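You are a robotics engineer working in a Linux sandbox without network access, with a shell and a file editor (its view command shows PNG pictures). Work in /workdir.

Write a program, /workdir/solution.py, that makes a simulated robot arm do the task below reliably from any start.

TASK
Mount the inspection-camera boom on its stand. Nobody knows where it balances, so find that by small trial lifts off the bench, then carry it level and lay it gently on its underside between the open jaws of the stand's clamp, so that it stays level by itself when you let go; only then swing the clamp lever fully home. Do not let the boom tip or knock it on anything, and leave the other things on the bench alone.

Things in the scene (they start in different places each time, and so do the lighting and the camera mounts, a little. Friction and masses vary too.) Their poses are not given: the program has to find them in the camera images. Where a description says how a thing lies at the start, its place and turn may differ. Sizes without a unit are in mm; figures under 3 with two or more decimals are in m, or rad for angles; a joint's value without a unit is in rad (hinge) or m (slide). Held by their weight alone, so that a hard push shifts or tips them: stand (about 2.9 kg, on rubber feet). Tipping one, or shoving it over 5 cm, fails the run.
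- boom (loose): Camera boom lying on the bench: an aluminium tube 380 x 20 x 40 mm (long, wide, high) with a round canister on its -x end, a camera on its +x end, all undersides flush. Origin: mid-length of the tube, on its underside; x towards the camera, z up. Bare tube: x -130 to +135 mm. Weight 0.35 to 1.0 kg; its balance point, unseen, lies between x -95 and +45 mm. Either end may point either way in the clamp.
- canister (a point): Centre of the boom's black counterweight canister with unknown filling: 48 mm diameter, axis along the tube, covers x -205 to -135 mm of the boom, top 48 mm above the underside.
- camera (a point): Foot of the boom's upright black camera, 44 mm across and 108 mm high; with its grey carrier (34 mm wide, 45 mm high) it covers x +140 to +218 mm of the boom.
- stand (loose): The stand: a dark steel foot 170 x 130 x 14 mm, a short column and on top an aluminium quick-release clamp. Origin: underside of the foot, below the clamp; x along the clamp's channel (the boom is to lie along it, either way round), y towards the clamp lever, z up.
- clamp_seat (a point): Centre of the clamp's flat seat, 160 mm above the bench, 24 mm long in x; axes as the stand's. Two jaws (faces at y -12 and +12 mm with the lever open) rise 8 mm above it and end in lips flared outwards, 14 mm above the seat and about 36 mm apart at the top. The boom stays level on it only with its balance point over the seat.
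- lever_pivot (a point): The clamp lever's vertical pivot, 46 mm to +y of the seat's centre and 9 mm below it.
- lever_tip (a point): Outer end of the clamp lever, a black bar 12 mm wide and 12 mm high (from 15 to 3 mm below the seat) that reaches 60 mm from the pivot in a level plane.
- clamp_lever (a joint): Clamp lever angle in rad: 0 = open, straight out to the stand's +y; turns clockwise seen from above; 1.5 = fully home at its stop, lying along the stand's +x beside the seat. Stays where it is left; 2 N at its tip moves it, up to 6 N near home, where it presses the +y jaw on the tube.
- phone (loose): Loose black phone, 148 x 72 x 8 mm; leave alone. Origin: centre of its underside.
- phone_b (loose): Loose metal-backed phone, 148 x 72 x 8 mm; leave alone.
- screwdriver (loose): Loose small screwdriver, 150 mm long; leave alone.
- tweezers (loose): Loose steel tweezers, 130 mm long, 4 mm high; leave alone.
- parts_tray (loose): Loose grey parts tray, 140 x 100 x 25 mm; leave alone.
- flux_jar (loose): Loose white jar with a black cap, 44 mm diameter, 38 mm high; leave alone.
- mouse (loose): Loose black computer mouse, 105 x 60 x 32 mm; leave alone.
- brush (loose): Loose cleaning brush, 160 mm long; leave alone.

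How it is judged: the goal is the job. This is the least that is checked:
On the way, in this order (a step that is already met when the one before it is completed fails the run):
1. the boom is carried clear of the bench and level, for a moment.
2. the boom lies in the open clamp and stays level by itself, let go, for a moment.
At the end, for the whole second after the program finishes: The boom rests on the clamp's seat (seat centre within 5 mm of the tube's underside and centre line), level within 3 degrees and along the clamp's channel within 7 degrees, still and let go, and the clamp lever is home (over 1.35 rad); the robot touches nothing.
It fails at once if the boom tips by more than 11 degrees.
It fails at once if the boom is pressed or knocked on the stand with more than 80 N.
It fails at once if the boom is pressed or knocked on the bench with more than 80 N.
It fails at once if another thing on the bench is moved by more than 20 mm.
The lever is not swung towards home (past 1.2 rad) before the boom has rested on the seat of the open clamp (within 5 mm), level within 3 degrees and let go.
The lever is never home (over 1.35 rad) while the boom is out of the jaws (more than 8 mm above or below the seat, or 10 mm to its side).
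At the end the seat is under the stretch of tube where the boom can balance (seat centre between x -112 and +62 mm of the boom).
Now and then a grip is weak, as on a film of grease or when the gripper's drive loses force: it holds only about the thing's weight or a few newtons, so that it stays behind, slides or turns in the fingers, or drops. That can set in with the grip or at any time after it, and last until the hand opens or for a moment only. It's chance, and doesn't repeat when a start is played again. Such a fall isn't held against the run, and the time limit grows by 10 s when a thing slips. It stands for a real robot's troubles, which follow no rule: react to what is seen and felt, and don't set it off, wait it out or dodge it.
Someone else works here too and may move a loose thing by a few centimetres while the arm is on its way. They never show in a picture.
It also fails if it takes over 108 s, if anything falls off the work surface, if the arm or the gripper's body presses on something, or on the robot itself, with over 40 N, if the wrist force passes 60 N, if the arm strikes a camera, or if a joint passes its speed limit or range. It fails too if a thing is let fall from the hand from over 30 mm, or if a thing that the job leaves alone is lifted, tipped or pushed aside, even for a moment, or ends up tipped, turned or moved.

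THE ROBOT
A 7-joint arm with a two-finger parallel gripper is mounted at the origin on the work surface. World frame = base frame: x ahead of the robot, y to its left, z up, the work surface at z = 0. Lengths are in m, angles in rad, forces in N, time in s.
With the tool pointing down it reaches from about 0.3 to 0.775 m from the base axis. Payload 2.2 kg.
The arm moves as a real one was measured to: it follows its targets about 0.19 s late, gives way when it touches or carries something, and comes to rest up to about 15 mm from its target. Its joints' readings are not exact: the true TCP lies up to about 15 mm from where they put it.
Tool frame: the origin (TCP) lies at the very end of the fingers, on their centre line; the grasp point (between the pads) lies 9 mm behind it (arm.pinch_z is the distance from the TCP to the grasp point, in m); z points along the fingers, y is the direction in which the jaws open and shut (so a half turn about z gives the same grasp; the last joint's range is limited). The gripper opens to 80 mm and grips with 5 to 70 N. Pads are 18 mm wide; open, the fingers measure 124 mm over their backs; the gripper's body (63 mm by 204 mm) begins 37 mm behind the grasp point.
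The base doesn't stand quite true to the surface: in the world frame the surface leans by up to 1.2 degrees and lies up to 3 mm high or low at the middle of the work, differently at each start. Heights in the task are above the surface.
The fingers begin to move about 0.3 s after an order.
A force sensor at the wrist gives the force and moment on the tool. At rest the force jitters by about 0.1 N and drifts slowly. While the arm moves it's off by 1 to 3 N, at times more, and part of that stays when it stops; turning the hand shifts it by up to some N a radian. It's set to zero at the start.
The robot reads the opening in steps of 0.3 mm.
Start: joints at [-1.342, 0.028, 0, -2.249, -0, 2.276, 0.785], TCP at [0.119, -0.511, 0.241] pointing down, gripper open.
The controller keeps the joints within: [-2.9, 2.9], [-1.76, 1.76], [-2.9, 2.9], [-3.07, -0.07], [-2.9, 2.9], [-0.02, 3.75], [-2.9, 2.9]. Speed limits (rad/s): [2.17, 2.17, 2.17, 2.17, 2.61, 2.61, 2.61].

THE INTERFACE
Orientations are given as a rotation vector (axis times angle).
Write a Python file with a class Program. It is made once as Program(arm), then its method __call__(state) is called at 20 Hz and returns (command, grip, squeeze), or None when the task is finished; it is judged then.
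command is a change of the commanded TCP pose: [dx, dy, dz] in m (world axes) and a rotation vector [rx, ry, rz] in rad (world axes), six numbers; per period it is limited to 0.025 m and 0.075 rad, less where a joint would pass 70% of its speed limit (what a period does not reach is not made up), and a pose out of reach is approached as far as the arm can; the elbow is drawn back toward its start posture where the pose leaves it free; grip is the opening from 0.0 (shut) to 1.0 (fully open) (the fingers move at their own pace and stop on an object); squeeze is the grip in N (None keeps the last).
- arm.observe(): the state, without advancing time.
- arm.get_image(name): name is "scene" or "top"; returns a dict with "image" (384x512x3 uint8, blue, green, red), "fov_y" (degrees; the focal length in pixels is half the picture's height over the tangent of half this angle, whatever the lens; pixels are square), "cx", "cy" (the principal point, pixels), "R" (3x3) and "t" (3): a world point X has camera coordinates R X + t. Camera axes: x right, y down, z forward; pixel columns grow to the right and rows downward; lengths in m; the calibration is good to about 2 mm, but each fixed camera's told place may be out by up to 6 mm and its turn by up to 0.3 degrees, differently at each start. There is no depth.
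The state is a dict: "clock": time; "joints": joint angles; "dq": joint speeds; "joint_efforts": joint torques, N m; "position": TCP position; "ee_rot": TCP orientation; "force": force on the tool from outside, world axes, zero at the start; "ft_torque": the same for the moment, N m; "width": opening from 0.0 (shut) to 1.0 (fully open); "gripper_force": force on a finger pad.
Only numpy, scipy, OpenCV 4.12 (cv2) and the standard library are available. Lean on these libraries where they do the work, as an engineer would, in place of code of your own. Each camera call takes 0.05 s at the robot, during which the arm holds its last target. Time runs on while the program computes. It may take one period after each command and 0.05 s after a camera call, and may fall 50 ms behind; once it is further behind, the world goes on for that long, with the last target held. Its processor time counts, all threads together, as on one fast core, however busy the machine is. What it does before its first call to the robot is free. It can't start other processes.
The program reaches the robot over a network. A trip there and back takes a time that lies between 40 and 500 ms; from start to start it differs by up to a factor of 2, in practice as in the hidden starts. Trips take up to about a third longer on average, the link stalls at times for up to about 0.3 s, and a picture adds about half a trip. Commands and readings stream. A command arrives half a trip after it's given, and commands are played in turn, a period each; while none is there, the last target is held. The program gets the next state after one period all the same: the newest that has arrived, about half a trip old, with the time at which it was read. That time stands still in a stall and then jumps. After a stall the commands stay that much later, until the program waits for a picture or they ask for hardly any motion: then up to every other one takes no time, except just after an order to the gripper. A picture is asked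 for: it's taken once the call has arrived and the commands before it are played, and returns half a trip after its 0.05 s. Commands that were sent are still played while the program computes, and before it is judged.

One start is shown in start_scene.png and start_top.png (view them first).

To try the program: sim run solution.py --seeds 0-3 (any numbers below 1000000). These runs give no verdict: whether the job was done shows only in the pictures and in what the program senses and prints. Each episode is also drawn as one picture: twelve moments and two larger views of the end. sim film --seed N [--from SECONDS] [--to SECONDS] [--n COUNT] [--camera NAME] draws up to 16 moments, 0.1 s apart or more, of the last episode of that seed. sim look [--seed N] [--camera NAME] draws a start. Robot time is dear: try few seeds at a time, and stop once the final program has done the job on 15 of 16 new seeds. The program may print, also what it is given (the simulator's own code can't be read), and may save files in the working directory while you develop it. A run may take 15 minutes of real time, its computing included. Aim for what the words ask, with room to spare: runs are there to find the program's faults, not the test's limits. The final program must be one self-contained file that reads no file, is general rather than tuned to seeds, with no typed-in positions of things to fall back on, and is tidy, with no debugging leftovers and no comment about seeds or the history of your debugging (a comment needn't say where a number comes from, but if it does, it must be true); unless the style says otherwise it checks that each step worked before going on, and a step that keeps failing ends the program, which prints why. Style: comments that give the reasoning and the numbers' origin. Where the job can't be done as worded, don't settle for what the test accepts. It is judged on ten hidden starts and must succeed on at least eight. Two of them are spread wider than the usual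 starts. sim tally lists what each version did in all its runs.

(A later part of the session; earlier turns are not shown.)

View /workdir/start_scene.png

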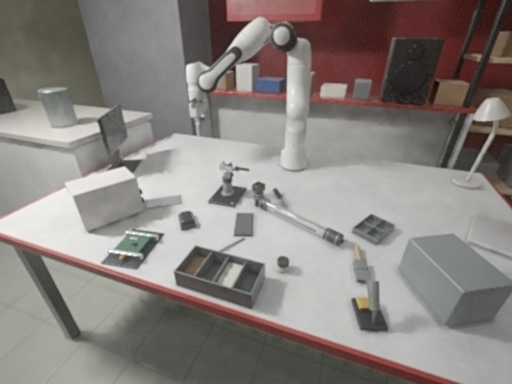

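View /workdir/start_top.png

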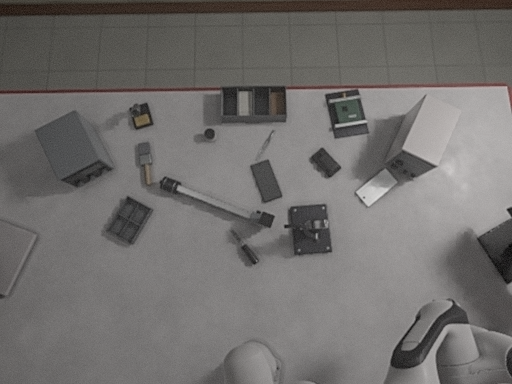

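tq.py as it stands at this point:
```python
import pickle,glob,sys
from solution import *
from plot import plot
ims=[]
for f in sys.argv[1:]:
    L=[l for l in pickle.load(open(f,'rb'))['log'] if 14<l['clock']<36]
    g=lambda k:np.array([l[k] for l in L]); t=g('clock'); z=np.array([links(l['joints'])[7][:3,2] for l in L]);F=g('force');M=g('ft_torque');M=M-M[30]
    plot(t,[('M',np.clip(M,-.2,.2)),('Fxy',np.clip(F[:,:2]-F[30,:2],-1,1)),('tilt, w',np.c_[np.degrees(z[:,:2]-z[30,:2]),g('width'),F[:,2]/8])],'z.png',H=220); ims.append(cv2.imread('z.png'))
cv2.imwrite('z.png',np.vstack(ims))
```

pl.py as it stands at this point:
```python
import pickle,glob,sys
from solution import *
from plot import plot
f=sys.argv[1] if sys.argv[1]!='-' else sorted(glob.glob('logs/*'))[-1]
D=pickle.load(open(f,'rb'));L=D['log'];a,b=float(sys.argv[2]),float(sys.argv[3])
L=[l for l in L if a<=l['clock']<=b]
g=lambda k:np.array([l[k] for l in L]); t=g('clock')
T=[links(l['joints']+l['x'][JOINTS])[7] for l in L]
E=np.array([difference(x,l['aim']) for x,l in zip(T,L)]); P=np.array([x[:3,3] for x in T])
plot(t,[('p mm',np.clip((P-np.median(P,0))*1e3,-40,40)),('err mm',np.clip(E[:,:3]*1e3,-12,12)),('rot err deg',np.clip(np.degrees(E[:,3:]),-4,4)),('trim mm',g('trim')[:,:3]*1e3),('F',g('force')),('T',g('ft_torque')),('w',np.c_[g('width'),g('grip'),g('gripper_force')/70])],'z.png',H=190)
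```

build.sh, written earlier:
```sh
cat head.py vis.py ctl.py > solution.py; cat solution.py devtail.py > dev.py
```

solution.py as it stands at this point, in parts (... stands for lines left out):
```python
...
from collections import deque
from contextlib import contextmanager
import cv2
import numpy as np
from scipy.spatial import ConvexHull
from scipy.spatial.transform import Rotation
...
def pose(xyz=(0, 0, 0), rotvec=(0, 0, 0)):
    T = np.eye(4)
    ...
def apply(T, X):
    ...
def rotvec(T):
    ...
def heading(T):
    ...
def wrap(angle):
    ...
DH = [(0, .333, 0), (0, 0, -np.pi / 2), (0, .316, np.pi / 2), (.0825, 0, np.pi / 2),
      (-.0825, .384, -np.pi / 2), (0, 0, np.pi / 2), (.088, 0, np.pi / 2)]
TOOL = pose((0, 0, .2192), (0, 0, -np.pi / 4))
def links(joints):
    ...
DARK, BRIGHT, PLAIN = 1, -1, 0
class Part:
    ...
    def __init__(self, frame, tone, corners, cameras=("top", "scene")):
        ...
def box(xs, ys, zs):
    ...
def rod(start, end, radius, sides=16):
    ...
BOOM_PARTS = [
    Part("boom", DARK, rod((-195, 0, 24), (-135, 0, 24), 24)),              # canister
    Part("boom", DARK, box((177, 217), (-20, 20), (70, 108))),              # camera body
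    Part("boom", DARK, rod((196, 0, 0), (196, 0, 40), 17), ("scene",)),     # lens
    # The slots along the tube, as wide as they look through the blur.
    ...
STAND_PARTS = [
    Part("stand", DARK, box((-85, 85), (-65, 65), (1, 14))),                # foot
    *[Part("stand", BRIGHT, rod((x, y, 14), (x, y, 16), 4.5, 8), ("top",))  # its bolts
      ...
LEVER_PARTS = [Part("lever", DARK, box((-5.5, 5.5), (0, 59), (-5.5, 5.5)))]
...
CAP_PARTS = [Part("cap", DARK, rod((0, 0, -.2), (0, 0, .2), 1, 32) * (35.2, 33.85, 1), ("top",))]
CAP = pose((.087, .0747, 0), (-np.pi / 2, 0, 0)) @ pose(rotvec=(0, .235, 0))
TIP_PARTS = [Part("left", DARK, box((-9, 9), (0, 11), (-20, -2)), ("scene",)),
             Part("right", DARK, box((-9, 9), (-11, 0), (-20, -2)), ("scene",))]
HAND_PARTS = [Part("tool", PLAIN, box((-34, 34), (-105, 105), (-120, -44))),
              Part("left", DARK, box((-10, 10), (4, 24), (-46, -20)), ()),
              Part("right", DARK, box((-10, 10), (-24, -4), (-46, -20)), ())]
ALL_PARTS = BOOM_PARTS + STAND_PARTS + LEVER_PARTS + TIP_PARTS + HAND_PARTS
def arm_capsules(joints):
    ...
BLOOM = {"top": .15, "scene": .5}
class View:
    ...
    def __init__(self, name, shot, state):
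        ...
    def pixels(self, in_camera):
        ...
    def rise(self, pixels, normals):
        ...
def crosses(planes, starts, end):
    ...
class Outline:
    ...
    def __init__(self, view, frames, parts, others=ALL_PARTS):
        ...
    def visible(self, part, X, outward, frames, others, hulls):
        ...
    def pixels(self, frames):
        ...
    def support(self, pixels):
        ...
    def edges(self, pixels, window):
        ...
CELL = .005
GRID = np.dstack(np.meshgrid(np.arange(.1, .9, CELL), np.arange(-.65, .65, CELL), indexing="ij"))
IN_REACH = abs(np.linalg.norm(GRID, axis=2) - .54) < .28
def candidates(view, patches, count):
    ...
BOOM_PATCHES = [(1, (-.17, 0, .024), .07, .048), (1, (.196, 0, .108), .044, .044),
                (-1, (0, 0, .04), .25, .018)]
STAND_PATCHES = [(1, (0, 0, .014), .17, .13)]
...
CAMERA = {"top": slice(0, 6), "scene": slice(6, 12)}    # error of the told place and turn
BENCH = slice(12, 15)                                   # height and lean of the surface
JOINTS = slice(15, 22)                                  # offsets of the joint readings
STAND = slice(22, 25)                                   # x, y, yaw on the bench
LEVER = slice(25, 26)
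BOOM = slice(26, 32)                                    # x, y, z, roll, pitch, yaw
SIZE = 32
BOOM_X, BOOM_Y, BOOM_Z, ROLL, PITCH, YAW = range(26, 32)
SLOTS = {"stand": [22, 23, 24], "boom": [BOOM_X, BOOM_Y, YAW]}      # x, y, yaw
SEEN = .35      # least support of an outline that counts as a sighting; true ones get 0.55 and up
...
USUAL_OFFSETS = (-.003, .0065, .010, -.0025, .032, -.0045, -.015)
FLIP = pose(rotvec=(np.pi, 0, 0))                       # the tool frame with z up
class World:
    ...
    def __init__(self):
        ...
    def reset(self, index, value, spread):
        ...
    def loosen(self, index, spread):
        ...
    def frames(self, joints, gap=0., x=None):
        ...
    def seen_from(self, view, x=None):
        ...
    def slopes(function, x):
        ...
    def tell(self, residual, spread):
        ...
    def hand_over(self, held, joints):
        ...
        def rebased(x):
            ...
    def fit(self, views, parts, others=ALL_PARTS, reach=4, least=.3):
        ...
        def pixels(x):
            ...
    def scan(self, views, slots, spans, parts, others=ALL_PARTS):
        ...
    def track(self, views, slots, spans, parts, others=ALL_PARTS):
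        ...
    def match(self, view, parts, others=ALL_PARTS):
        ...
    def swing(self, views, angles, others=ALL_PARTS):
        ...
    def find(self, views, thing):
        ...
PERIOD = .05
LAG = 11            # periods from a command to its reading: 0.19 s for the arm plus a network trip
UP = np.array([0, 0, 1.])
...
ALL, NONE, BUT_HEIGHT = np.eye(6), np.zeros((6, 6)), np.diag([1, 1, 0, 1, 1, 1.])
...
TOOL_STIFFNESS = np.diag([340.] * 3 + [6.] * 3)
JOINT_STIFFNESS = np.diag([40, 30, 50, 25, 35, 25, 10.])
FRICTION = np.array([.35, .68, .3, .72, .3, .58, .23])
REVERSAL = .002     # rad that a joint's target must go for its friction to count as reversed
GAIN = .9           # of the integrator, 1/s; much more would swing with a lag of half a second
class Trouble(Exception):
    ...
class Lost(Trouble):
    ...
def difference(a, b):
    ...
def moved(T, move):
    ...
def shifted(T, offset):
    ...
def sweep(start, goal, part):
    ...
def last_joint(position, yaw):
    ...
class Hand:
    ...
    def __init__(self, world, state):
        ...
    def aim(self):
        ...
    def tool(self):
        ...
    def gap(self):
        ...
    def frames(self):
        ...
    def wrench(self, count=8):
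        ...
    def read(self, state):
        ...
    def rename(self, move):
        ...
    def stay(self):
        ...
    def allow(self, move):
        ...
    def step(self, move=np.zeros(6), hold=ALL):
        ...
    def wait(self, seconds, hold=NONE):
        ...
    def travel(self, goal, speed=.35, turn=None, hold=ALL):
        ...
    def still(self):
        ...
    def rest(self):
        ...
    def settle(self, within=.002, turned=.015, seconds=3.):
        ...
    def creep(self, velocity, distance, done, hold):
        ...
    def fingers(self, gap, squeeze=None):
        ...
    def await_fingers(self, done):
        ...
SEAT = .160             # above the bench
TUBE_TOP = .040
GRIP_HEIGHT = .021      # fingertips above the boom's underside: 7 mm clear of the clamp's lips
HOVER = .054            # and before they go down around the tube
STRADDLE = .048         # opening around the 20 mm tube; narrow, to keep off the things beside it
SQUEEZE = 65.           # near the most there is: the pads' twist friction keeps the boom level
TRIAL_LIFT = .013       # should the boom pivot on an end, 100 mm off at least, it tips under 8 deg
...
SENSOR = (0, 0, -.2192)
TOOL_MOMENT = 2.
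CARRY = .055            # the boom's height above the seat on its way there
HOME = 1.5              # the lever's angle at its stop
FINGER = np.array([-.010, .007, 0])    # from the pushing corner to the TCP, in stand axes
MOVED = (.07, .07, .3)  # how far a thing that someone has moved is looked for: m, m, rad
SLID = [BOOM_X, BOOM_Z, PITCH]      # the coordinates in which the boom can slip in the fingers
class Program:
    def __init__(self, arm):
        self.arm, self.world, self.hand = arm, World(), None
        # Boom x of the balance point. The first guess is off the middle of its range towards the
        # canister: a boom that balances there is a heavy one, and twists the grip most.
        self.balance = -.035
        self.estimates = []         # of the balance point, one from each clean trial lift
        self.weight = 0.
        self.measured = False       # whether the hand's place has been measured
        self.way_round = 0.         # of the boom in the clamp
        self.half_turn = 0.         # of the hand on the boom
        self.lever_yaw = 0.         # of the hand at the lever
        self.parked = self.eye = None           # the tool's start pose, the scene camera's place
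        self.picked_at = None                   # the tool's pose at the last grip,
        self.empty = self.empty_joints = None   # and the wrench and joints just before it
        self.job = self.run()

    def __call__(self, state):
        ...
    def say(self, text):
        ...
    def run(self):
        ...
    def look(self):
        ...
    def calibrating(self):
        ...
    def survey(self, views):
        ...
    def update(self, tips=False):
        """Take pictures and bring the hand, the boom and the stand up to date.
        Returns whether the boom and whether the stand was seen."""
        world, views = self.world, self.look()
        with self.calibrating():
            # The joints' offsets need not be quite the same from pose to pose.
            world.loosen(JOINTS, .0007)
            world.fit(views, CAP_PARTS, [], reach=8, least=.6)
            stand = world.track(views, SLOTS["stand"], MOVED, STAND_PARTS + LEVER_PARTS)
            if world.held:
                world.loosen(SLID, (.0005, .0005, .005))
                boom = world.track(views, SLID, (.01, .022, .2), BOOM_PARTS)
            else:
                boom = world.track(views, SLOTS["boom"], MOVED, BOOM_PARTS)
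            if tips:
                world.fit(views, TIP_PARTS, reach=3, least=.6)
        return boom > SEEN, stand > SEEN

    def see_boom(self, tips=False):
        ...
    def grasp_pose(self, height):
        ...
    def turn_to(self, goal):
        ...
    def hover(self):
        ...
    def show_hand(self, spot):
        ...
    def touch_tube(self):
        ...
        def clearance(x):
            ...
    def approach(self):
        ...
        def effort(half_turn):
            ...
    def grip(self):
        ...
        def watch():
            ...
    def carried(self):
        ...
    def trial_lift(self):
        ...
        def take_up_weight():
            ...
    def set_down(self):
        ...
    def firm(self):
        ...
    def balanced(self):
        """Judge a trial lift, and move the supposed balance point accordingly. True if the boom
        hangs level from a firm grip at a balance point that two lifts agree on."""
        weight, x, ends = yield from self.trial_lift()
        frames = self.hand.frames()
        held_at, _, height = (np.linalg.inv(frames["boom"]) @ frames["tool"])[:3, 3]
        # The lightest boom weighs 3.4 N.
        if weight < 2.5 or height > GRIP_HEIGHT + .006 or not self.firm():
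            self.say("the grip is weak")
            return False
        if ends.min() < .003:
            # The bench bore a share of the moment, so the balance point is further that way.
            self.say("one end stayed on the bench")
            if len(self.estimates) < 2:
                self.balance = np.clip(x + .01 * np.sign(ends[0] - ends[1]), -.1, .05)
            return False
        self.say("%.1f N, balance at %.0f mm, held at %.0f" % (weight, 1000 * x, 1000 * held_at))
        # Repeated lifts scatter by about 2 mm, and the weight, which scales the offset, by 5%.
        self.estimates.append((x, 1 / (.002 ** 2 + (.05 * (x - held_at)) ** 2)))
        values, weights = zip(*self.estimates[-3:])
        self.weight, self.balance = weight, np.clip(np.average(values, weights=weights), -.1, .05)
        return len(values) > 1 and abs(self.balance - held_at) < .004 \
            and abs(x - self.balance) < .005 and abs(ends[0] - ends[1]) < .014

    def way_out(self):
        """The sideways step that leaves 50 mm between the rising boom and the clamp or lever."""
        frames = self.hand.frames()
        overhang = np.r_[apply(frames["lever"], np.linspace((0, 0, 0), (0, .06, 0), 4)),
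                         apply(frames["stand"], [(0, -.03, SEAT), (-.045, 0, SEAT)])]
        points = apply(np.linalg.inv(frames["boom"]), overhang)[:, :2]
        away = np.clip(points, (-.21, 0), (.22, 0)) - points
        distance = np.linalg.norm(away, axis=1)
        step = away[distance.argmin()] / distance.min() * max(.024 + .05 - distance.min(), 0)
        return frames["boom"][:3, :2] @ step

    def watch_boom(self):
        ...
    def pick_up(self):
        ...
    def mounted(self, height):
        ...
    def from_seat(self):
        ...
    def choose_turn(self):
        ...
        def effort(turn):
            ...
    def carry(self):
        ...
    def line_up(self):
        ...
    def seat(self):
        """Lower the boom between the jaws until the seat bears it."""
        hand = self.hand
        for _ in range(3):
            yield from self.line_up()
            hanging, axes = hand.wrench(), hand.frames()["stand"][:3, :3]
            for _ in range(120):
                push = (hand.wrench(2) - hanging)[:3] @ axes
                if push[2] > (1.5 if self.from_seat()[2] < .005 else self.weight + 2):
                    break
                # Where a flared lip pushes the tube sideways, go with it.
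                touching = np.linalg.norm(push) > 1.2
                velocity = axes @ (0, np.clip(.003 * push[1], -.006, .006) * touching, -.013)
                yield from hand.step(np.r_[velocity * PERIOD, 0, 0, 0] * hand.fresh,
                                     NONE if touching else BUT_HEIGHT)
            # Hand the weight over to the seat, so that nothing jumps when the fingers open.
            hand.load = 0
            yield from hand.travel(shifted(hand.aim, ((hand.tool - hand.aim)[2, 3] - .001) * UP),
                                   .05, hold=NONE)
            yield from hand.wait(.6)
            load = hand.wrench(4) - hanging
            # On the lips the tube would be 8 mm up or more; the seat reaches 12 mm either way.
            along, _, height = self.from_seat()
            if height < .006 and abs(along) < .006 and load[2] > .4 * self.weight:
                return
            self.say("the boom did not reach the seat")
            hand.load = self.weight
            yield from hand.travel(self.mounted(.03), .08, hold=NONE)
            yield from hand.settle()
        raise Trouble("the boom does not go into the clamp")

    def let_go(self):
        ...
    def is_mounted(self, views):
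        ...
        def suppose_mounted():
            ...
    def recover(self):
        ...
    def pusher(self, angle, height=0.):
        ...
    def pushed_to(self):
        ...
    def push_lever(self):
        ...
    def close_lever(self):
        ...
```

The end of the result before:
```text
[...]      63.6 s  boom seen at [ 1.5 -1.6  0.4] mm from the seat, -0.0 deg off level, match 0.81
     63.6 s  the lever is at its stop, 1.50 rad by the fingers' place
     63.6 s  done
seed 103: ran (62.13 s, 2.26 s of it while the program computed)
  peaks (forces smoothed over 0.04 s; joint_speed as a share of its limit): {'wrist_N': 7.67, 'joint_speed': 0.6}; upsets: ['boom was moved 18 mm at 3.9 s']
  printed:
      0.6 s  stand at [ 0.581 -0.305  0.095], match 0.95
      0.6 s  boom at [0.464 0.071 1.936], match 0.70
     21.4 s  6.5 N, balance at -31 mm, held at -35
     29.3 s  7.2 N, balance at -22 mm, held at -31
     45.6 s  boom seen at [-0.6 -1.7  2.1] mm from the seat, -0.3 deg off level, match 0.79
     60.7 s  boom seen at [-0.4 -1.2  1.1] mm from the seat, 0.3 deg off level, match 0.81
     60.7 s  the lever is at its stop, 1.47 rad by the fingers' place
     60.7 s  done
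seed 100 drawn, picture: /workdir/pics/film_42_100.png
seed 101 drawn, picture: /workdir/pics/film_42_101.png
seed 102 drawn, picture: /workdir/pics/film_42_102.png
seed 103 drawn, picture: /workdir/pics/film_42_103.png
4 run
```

```bash
cd /workdir; sim run dev.py --seeds 103 | grep "N, b\|logs"; f=$(ls logs/* | tail -1); python3 tq.py $f; cp z.png z2.png; python3 pl.py $f 14 32
cat > ends.py <<'E'
import cv2,sys,glob,numpy as np
r=[cv2.imread(sorted(glob.glob('pics/film_*_%s.png'%s),key=lambda f:int(f.split('_')[1]))[-1]) for s in sys.argv[1:]]
r=[cv2.resize(np.hstack([i[760:1060,90:510],i[790:1090,700:1120]]),None,fx=1.1,fy=1.1) for i in r]
cv2.imwrite('z3.png',np.vstack([np.hstack(r[i:i+2]) for i in range(0,len(r),2)]))
E
python3 ends.py 100 101 102 103
```

View /workdir/z2.png

View /workdir/z3.png

```text
    logs/r2151108_931.pkl
     21.4 s  6.9 N, balance at -22 mm, held at -35
     29.4 s  6.9 N, balance at -20 mm, held at -22
```

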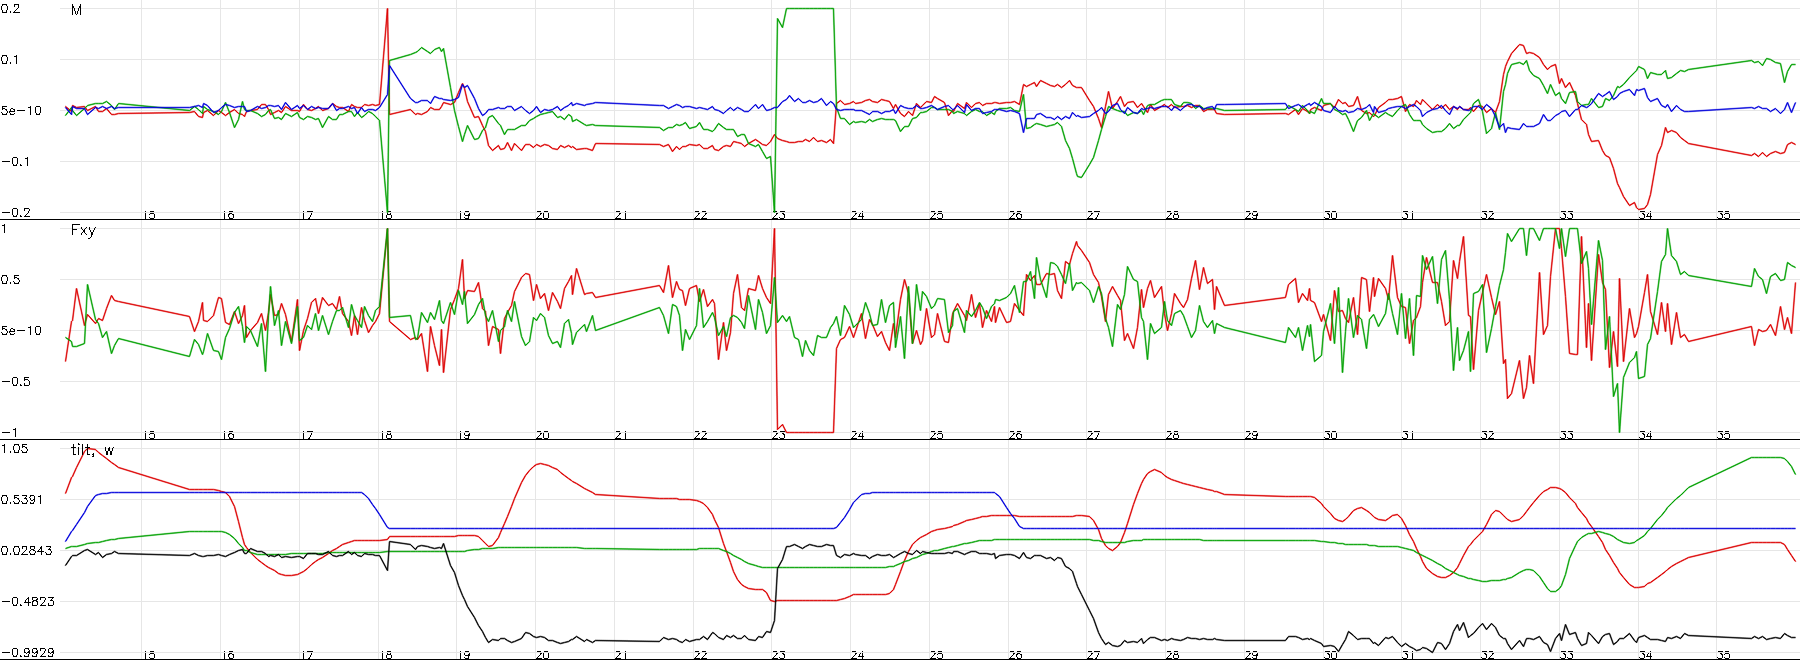

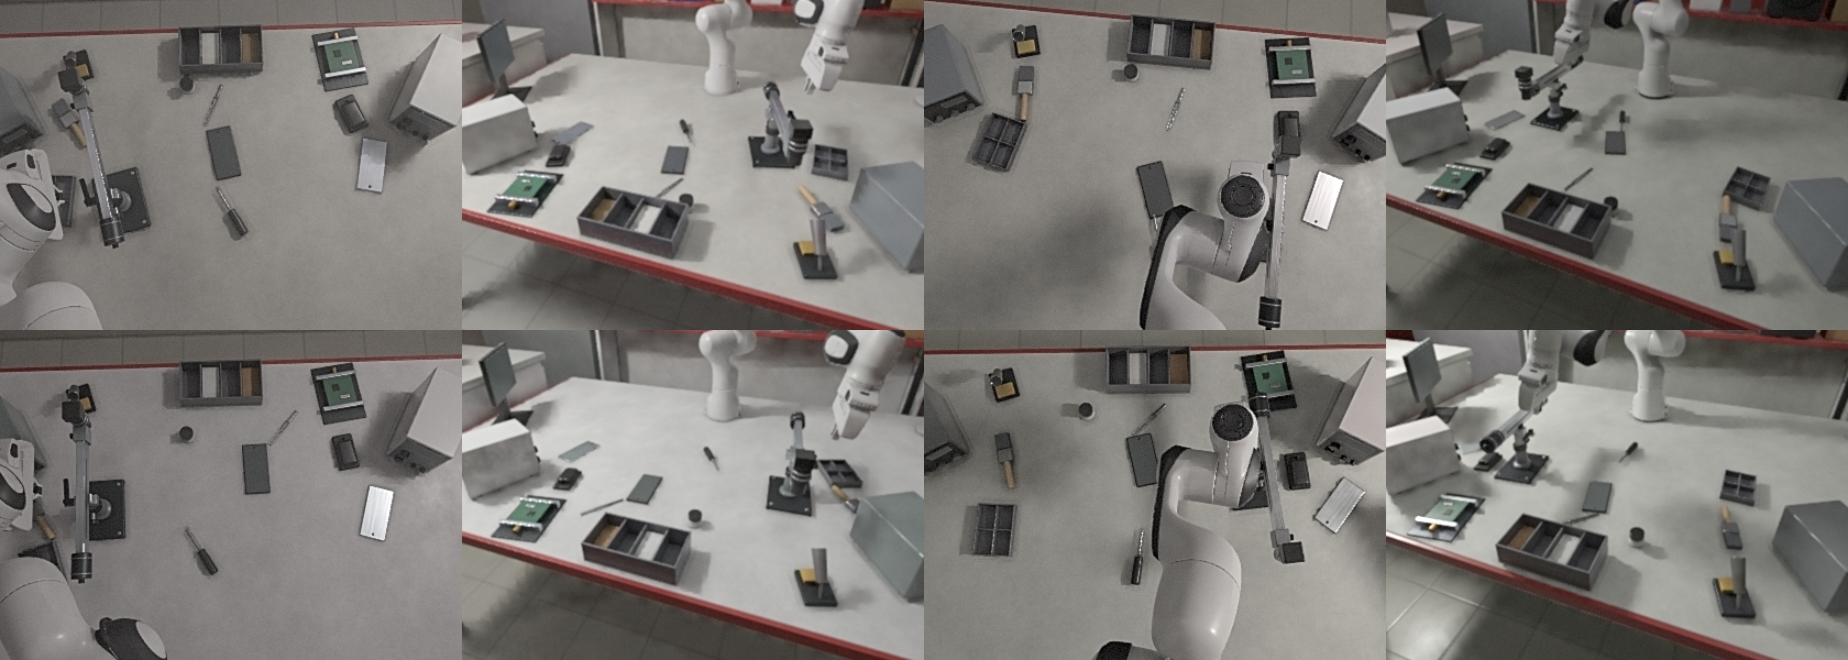

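```bash
cd /workdir; python3 - <<'E'
s=open('ctl.py').read()
def rep(a,b):
    global s
    assert a in s,a
    s=s.replace(a,b)
a=s.index("        if ends.min() < .003:"); b=s.index("    def way_out")
s=s[:a]+'''        if ends.min() < .005 or np.ptp(ends) > .011:
            # The low end may have borne a share of the moment: the balance is further that way.
            self.say("the boom turned in the fingers")
            if self.reading is None:
                self.balance = np.clip(x + .01 * np.sign(ends[0] - ends[1]), -.1, .05)
            return False
        self.say("%.1f N, balance at %.0f mm, held at %.0f" % (weight, 1000 * x, 1000 * held_at))
        # Repeated lifts scatter by about 1.5 mm, and the weight, which scales the offset, by 4%.
        # A slip too small to see can spoil a reading, so one alone is never trusted.
        spread = np.hypot(.0015, .04 * (x - held_at))
        earlier, self.reading = self.reading, (x, spread)
        agreed = earlier is not None and abs(x - earlier[0]) < 2.2 * np.hypot(spread, earlier[1])
        if agreed:
            x = np.average((x, earlier[0]), weights=(spread ** -2, earlier[1] ** -2))
        self.weight, self.balance = weight, np.clip(x, -.1, .05)
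        return agreed and abs(self.balance - held_at) < .005

'''+s[b:]
rep("self.estimates = []         # of the balance point, one from each clean trial lift","self.reading = None         # the last clean trial lift's balance point and its spread")
rep("world.loosen(SLID, (.0005, .0005, .005))","world.loosen(SLID, (.0005, .001, .02))")
rep('''            along, _, height = self.from_seat()
''','''            if self.from_seat()[2] > .006:
                # Perhaps it only hangs lower in the fingers than was thought.
                self.world.loosen([BOOM_Z], .005)
                self.update()
            along, _, height = self.from_seat()
''')
rep('''            # On the lips the tube would be 8 mm up or more; the seat reaches 12 mm either way.
''','')
rep('''            along, _, height = self.from_seat()
''','''            # On the lips the tube would be 8 mm up or more; the seat reaches 12 mm either way.
            along, _, height = self.from_seat()
''')
open('ctl.py','w').write(s)
E
sh build.sh; awk 'length>100{print FILENAME": "FNR}' solution.py; md5sum solution.py; sim run solution.py --seeds 200-203; python3 ends.py 200 201 202 203
```

View /workdir/z3.png

```text
11c10788df43f26145d741998d973cb8  solution.py
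seed 200: ran (64.18 s, 2.14 s of it while the program computed)
  peaks (forces smoothed over 0.04 s; joint_speed as a share of its limit): {'wrist_N': 8.69, 'joint_speed': 0.4}
  printed:
      0.7 s  stand at [0.564 0.261 0.237], match 0.97
      0.7 s  boom at [ 0.476 -0.067  5.402], match 0.74
     22.5 s  7.7 N, balance at -35 mm, held at -35
     30.8 s  7.8 N, balance at -35 mm, held at -36
     47.2 s  boom seen at [ 2.3 -0.9  1.5] mm from the seat, 0.1 deg off level, match 0.68
     62.6 s  boom seen at [ 2.8 -1.6  0.4] mm from the seat, -0.3 deg off level, match 0.67
     62.6 s  the lever is at its stop, 1.50 rad by the fingers' place
     62.6 s  done
seed 201: ran (63.64 s, 2.55 s of it while the program computed)
  peaks (forces smoothed over 0.04 s; joint_speed as a share of its limit): {'wrist_N': 7.77, 'joint_speed': 0.61}
  printed:
      0.7 s  stand at [0.416 0.205 0.026], match 0.96
      0.7 s  boom at [ 0.504 -0.233  4.592], match 0.71
     23.3 s  6.5 N, balance at -34 mm, held at -36
     31.2 s  6.9 N, balance at -34 mm, held at -35
     47.0 s  boom seen at [ 1.5  0.6 -0.9] mm from the seat, -0.3 deg off level, match 0.64
     62.1 s  boom seen at [ 1.4 -1.7 -0.9] mm from the seat, -0.3 deg off level, match 0.65
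     62.1 s  the lever is at its stop, 1.50 rad by the fingers' place
     62.1 s  done
seed 202: ran (63.47 s, 1.97 s of it while the program computed)
  peaks (forces smoothed over 0.04 s; joint_speed as a share of its limit): {'wrist_N': 9.34, 'joint_speed': 0.62}
  printed:
      0.8 s  stand at [0.48  0.242 0.202], match 0.96
      0.8 s  boom at [ 0.446 -0.106  4.543], match 0.78
     23.5 s  6.2 N, balance at -5 mm, held at -34
     32.1 s  6.2 N, balance at -5 mm, held at -5
     47.7 s  boom seen at [ 1.8 -0.6 -0.6] mm from the seat, -0.2 deg off level, match 0.62
     62.0 s  boom seen at [ 1.5 -1.9  0.2] mm from the seat, -0.2 deg off level, match 0.70
     62.0 s  the lever is at its stop, 1.50 rad by the fingers' place
     62.0 s  done
seed 203: ran (63.84 s, 2.17 s of it while the program computed)
  peaks (forces smoothed over 0.04 s; joint_speed as a share of its limit): {'wrist_N': 7.7, 'joint_speed': 0.45}; upsets: ['boom was moved 23 mm at 6.0 s']
  printed:
      0.6 s  stand at [ 0.483  0.319 -0.033], match 0.95
      0.6 s  boom at [ 0.578 -0.316  4.509], match 0.70
     22.9 s  4.6 N, balance at -24 mm, held at -36
     30.9 s  4.9 N, balance at -26 mm, held at -24
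     47.1 s  boom seen at [2.3 0.3 0.2] mm from the seat, -0.0 deg off level, match 0.71
     62.4 s  boom seen at [ 1.9 -0.9  0.3] mm from the seat, -0.3 deg off level, match 0.69
     62.4 s  the lever is at its stop, 1.49 rad by the fingers' place
     62.4 s  done
seed 200 drawn, picture: /workdir/pics/film_47_200.png
seed 201 drawn, picture: /workdir/pics/film_47_201.png
seed 202 drawn, picture: /workdir/pics/film_47_202.png
seed 203 drawn, picture: /workdir/pics/film_47_203.png
4 run
```

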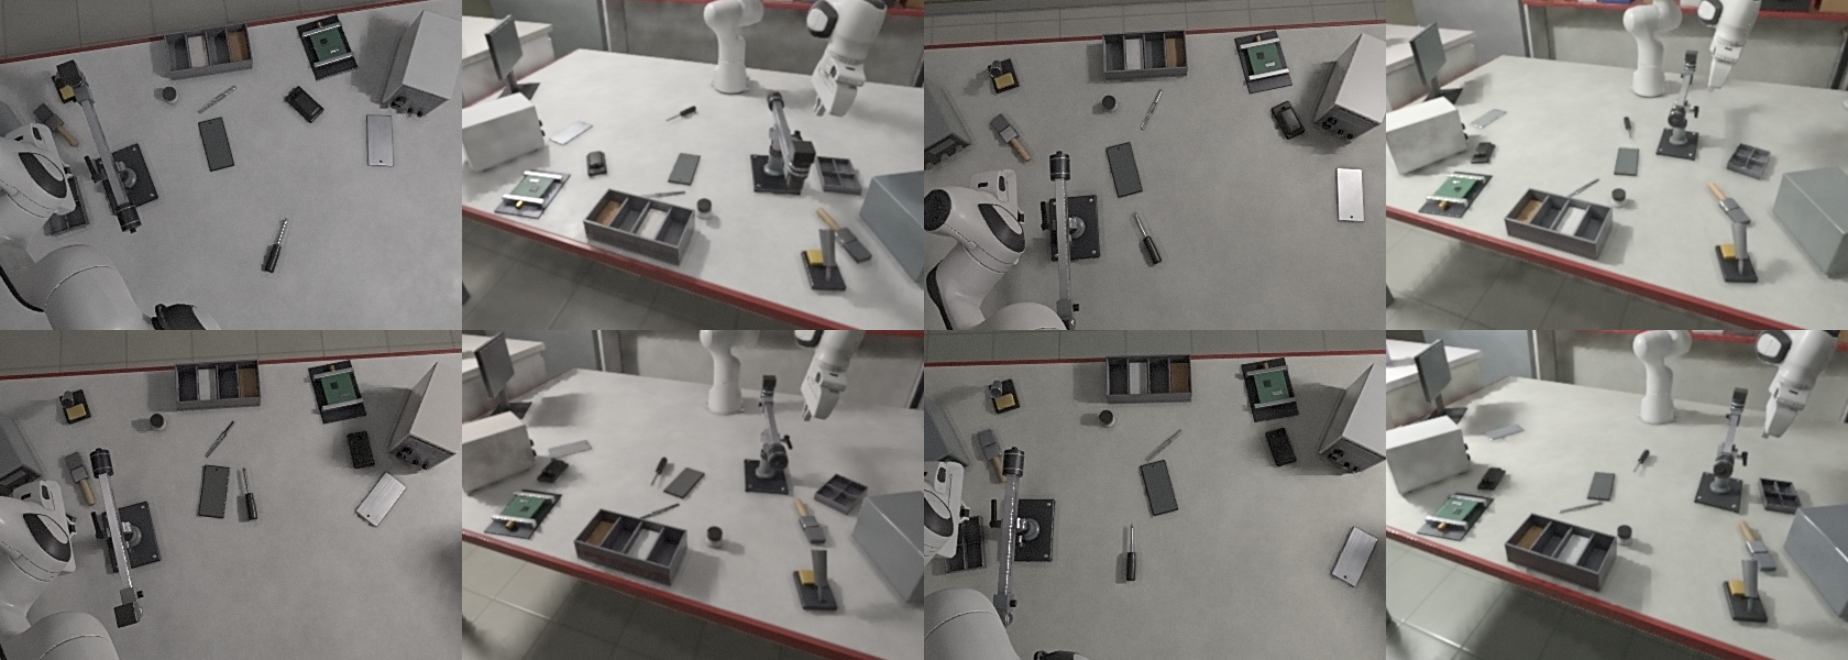

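```bash
cd /workdir; sim run solution.py --seeds 204-207 | grep -v "drawn\|printed"; python3 ends.py 204 205 206 207; cp z3.png za.png;  sim run solution.py --seeds 208-211 | grep -v "drawn\|printed"; python3 ends.py 208 209 210 211
python3 - <<'E'
import pickle,glob,cv2,numpy as np
cv2.imwrite('z3.png',np.vstack([cv2.imread('za.png'),cv2.imread('z3.png')]))
r=[]
for f in sorted(glob.glob('logs/*'))[3:15]:
    K=pickle.load(open(f,'rb'))['looks']; a,b=[K[i]['shots'][0]['image'].mean(2) for i in(0,-1)]
    r.append(cv2.resize(np.clip(128+2*(b-a),0,255)[90:310,90:420].astype('uint8'),None,fx=1.4,fy=1.4))
cv2.imwrite('z.png',np.vstack([np.hstack(r[i:i+4]) for i in(0,4,8)]))
E
```

View /workdir/z3.png

View /workdir/z.png

```text
seed 204: ran (65.7 s, 2.27 s of it while the program computed)
  peaks (forces smoothed over 0.04 s; joint_speed as a share of its limit): {'wrist_N': 8.0, 'joint_speed': 0.45}
      0.8 s  stand at [ 0.442  0.216 -0.133], match 0.97
      0.8 s  boom at [ 0.607 -0.256  4.119], match 0.71
     23.9 s  5.6 N, balance at -54 mm, held at -35
     32.9 s  5.5 N, balance at -55 mm, held at -54
     49.4 s  boom seen at [2.1 1.5 0.1] mm from the seat, 0.2 deg off level, match 0.70
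     64.2 s  boom seen at [ 1.7 -1.8  0.9] mm from the seat, -0.2 deg off level, match 0.72
     64.2 s  the lever is at its stop, 1.50 rad by the fingers' place
     64.2 s  done
seed 205: ran (64.31 s, 2.48 s of it while the program computed)
  peaks (forces smoothed over 0.04 s; joint_speed as a share of its limit): {'wrist_N': 10.8, 'joint_speed': 0.37}; upsets: ['boom was moved 21 mm at 5.0 s']
      0.7 s  stand at [ 0.568  0.137 -0.237], match 0.97
      0.7 s  boom at [ 0.502 -0.27   0.384], match 0.71
     21.5 s  8.3 N, balance at -59 mm, held at -35
     30.4 s  8.3 N, balance at -59 mm, held at -61
     47.3 s  boom seen at [ 1.6 -0.1  1.2] mm from the seat, 0.0 deg off level, match 0.61
     62.8 s  boom seen at [ 1.6 -2.   1.2] mm from the seat, 0.1 deg off level, match 0.57
     62.8 s  the lever is at its stop, 1.50 rad by the fingers' place
     62.8 s  done
seed 206: ran (63.13 s, 2.34 s of it while the program computed)
  peaks (forces smoothed over 0.04 s; joint_speed as a share of its limit): {'wrist_N': 9.47, 'joint_speed': 0.4}; upsets: ['boom was moved 22 mm at 6.0 s']
      0.7 s  stand at [0.495 0.105 0.216], match 0.93
      0.7 s  boom at [ 0.535 -0.306  3.979], match 0.66
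     22.7 s  8.4 N, balance at -39 mm, held at -35
     31.4 s  8.4 N, balance at -38 mm, held at -39
     47.1 s  boom seen at [ 2.2 -0.8 -0.4] mm from the seat, -0.2 deg off level, match 0.57
     61.6 s  boom seen at [ 1.4 -1.9 -0.3] mm from the seat, -0.0 deg off level, match 0.73
     61.6 s  the lever is at its stop, 1.49 rad by the fingers' place
     61.6 s  done
seed 207: ran (62.47 s, 2.38 s of it while the program computed)
  peaks (forces smoothed over 0.04 s; joint_speed as a share of its limit): {'wrist_N': 7.74, 'joint_speed': 0.41}; upsets: ['boom was moved 16 mm at 3.3 s']
      0.6 s  stand at [ 0.56   0.264 -0.126], match 0.97
      0.6 s  boom at [ 0.436 -0.188  4.882], match 0.73
     22.4 s  6.7 N, balance at -31 mm, held at -35
     30.3 s  6.4 N, balance at -29 mm, held at -33
     45.9 s  boom seen at [ 2.  -1.4  0.4] mm from the seat, 0.2 deg off level, match 0.76
     61.0 s  boom seen at [ 2.  -1.9 -0.2] mm from the seat, -0.1 deg off level, match 0.78
     61.0 s  the lever is at its stop, 1.49 rad by the fingers' place
     61.0 s  done
4 run
seed 208: ran (3.69 s, 1.28 s of it while the program computed)
  peaks (forces smoothed over 0.04 s; joint_speed as a share of its limit): {'wrist_N': 0.07, 'joint_speed': 0.0}
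      0.9 s  stand at [0.433 0.301 0.266], match 0.95
      0.9 s  boom at [0.526 0.15  4.922], match 0.19
      0.9 s  giving up: the boom is not to be seen standing on the bench
seed 209: ran (63.41 s, 1.66 s of it while the program computed)
  peaks (forces smoothed over 0.04 s; joint_speed as a share of its limit): {'wrist_N': 9.7, 'joint_speed': 0.61}
      0.6 s  stand at [ 0.55  -0.223  0.125], match 0.97
      0.6 s  boom at [0.586 0.11  2.152], match 0.69
     21.9 s  8.4 N, balance at -42 mm, held at -35
     30.1 s  8.7 N, balance at -42 mm, held at -41
     45.6 s  boom seen at [ 0.1 -0.8  2.3] mm from the seat, -0.6 deg off level, match 0.80
     62.0 s  boom seen at [ 0.7 -1.3  1.1] mm from the seat, 0.5 deg off level, match 0.80
     62.0 s  the lever is at its stop, 1.47 rad by the fingers' place
     62.0 s  done
seed 210: ran (62.36 s, 2.04 s of it while the program computed)
  peaks (forces smoothed over 0.04 s; joint_speed as a share of its limit): {'wrist_N': 8.16, 'joint_speed': 0.62}; upsets: ['boom was moved 23 mm at 5.0 s']
      0.6 s  stand at [ 0.476 -0.307  0.194], match 0.96
      0.6 s  boom at [0.541 0.139 1.822], match 0.78
     21.9 s  5.8 N, balance at -56 mm, held at -35
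     30.2 s  6.0 N, balance at -55 mm, held at -57
     45.9 s  boom seen at [-0.  -0.5  0.9] mm from the seat, -0.0 deg off level, match 0.77
     60.9 s  boom seen at [ 0.2 -2.3  0.3] mm from the seat, 0.5 deg off level, match 0.77
     60.9 s  the lever is at its stop, 1.49 rad by the fingers' place
     60.9 s  done
seed 211: ran (64.7 s, 2.08 s of it while the program computed)
  peaks (forces smoothed over 0.04 s; joint_speed as a share of its limit): {'wrist_N': 9.2, 'joint_speed': 0.45}; upsets: ['boom was moved 22 mm at 5.7 s']
      0.8 s  stand at [0.52  0.301 0.294], match 0.96
      0.8 s  boom at [ 0.413 -0.144  4.321], match 0.71
     23.0 s  6.3 N, balance at -25 mm, held at -34
     32.0 s  5.8 N, balance at -23 mm, held at -27
     48.6 s  boom seen at [1.1 0.4 0.8] mm from the seat, -0.2 deg off level, match 0.54
     63.2 s  boom seen at [ 1.1 -1.9  0.7] mm from the seat, 0.1 deg off level, match 0.66
     63.2 s  the lever is at its stop, 1.51 rad by the fingers' place
     63.2 s  done
4 run
Traceback (most recent call last):
  File "/workdir/ends.py", line 2, in <module>
    r=[cv2.imread(sorted(glob.glob('pics/film_*_%s.png'%s),key=lambda f:int(f.split('_')[1]))[-1]) for s in sys.argv[1:]]
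                  ~~~~~~~~~~~~~~~~~~~~~~~~~~~~~~~~~~~~~~~~~~~~~~~~~~~~~~~~~~~~~~~~~~~~~~~~~~~^^^^
IndexError: list index out of range
```

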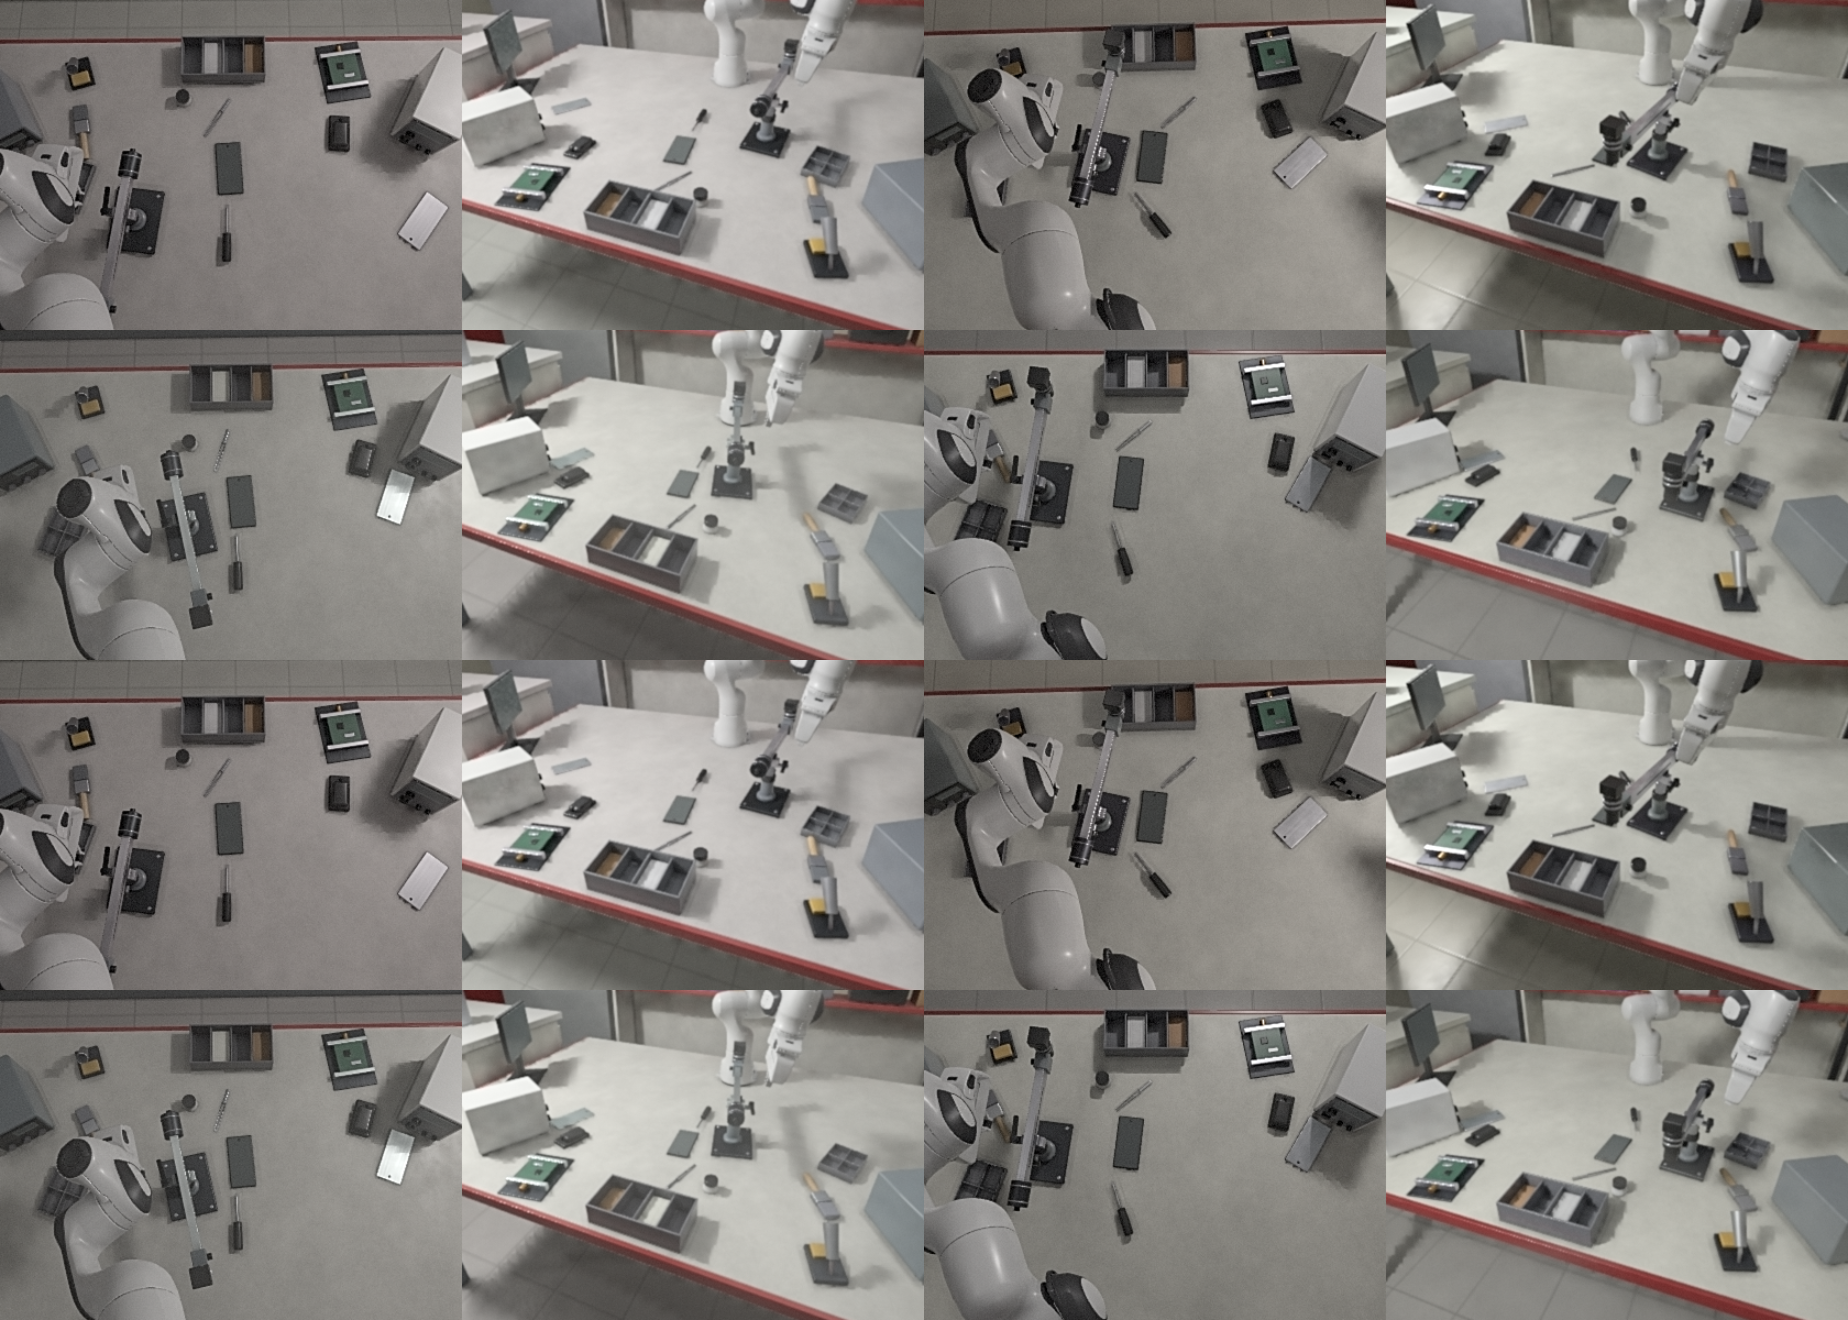

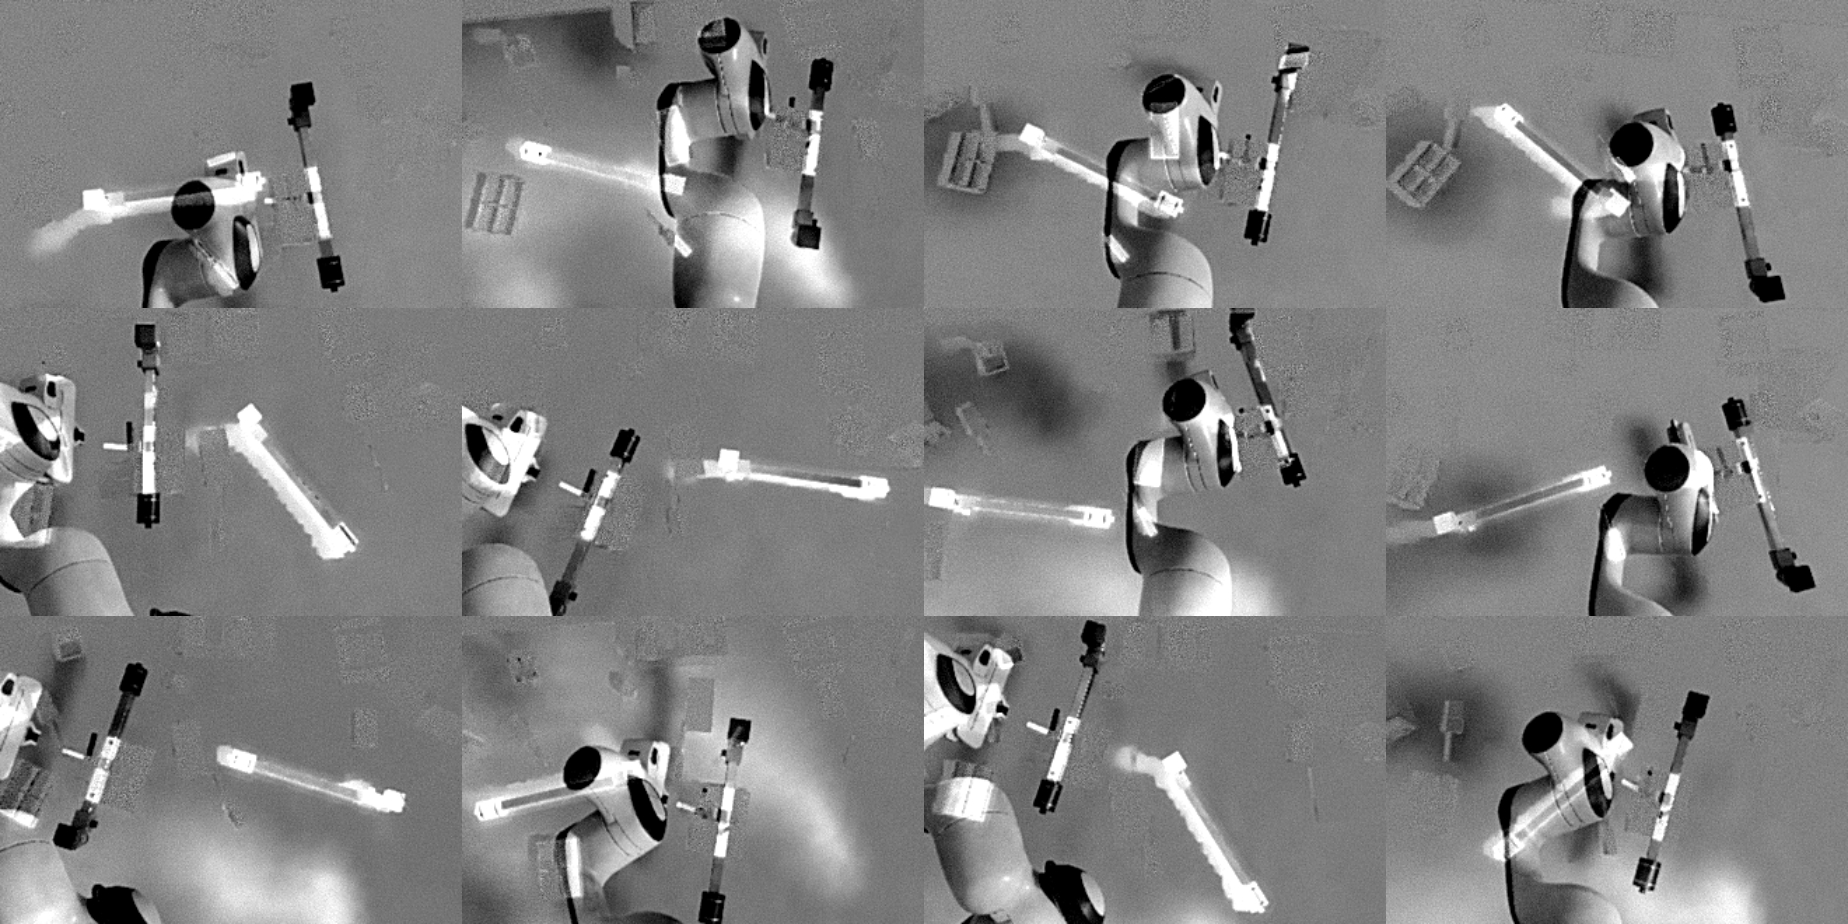

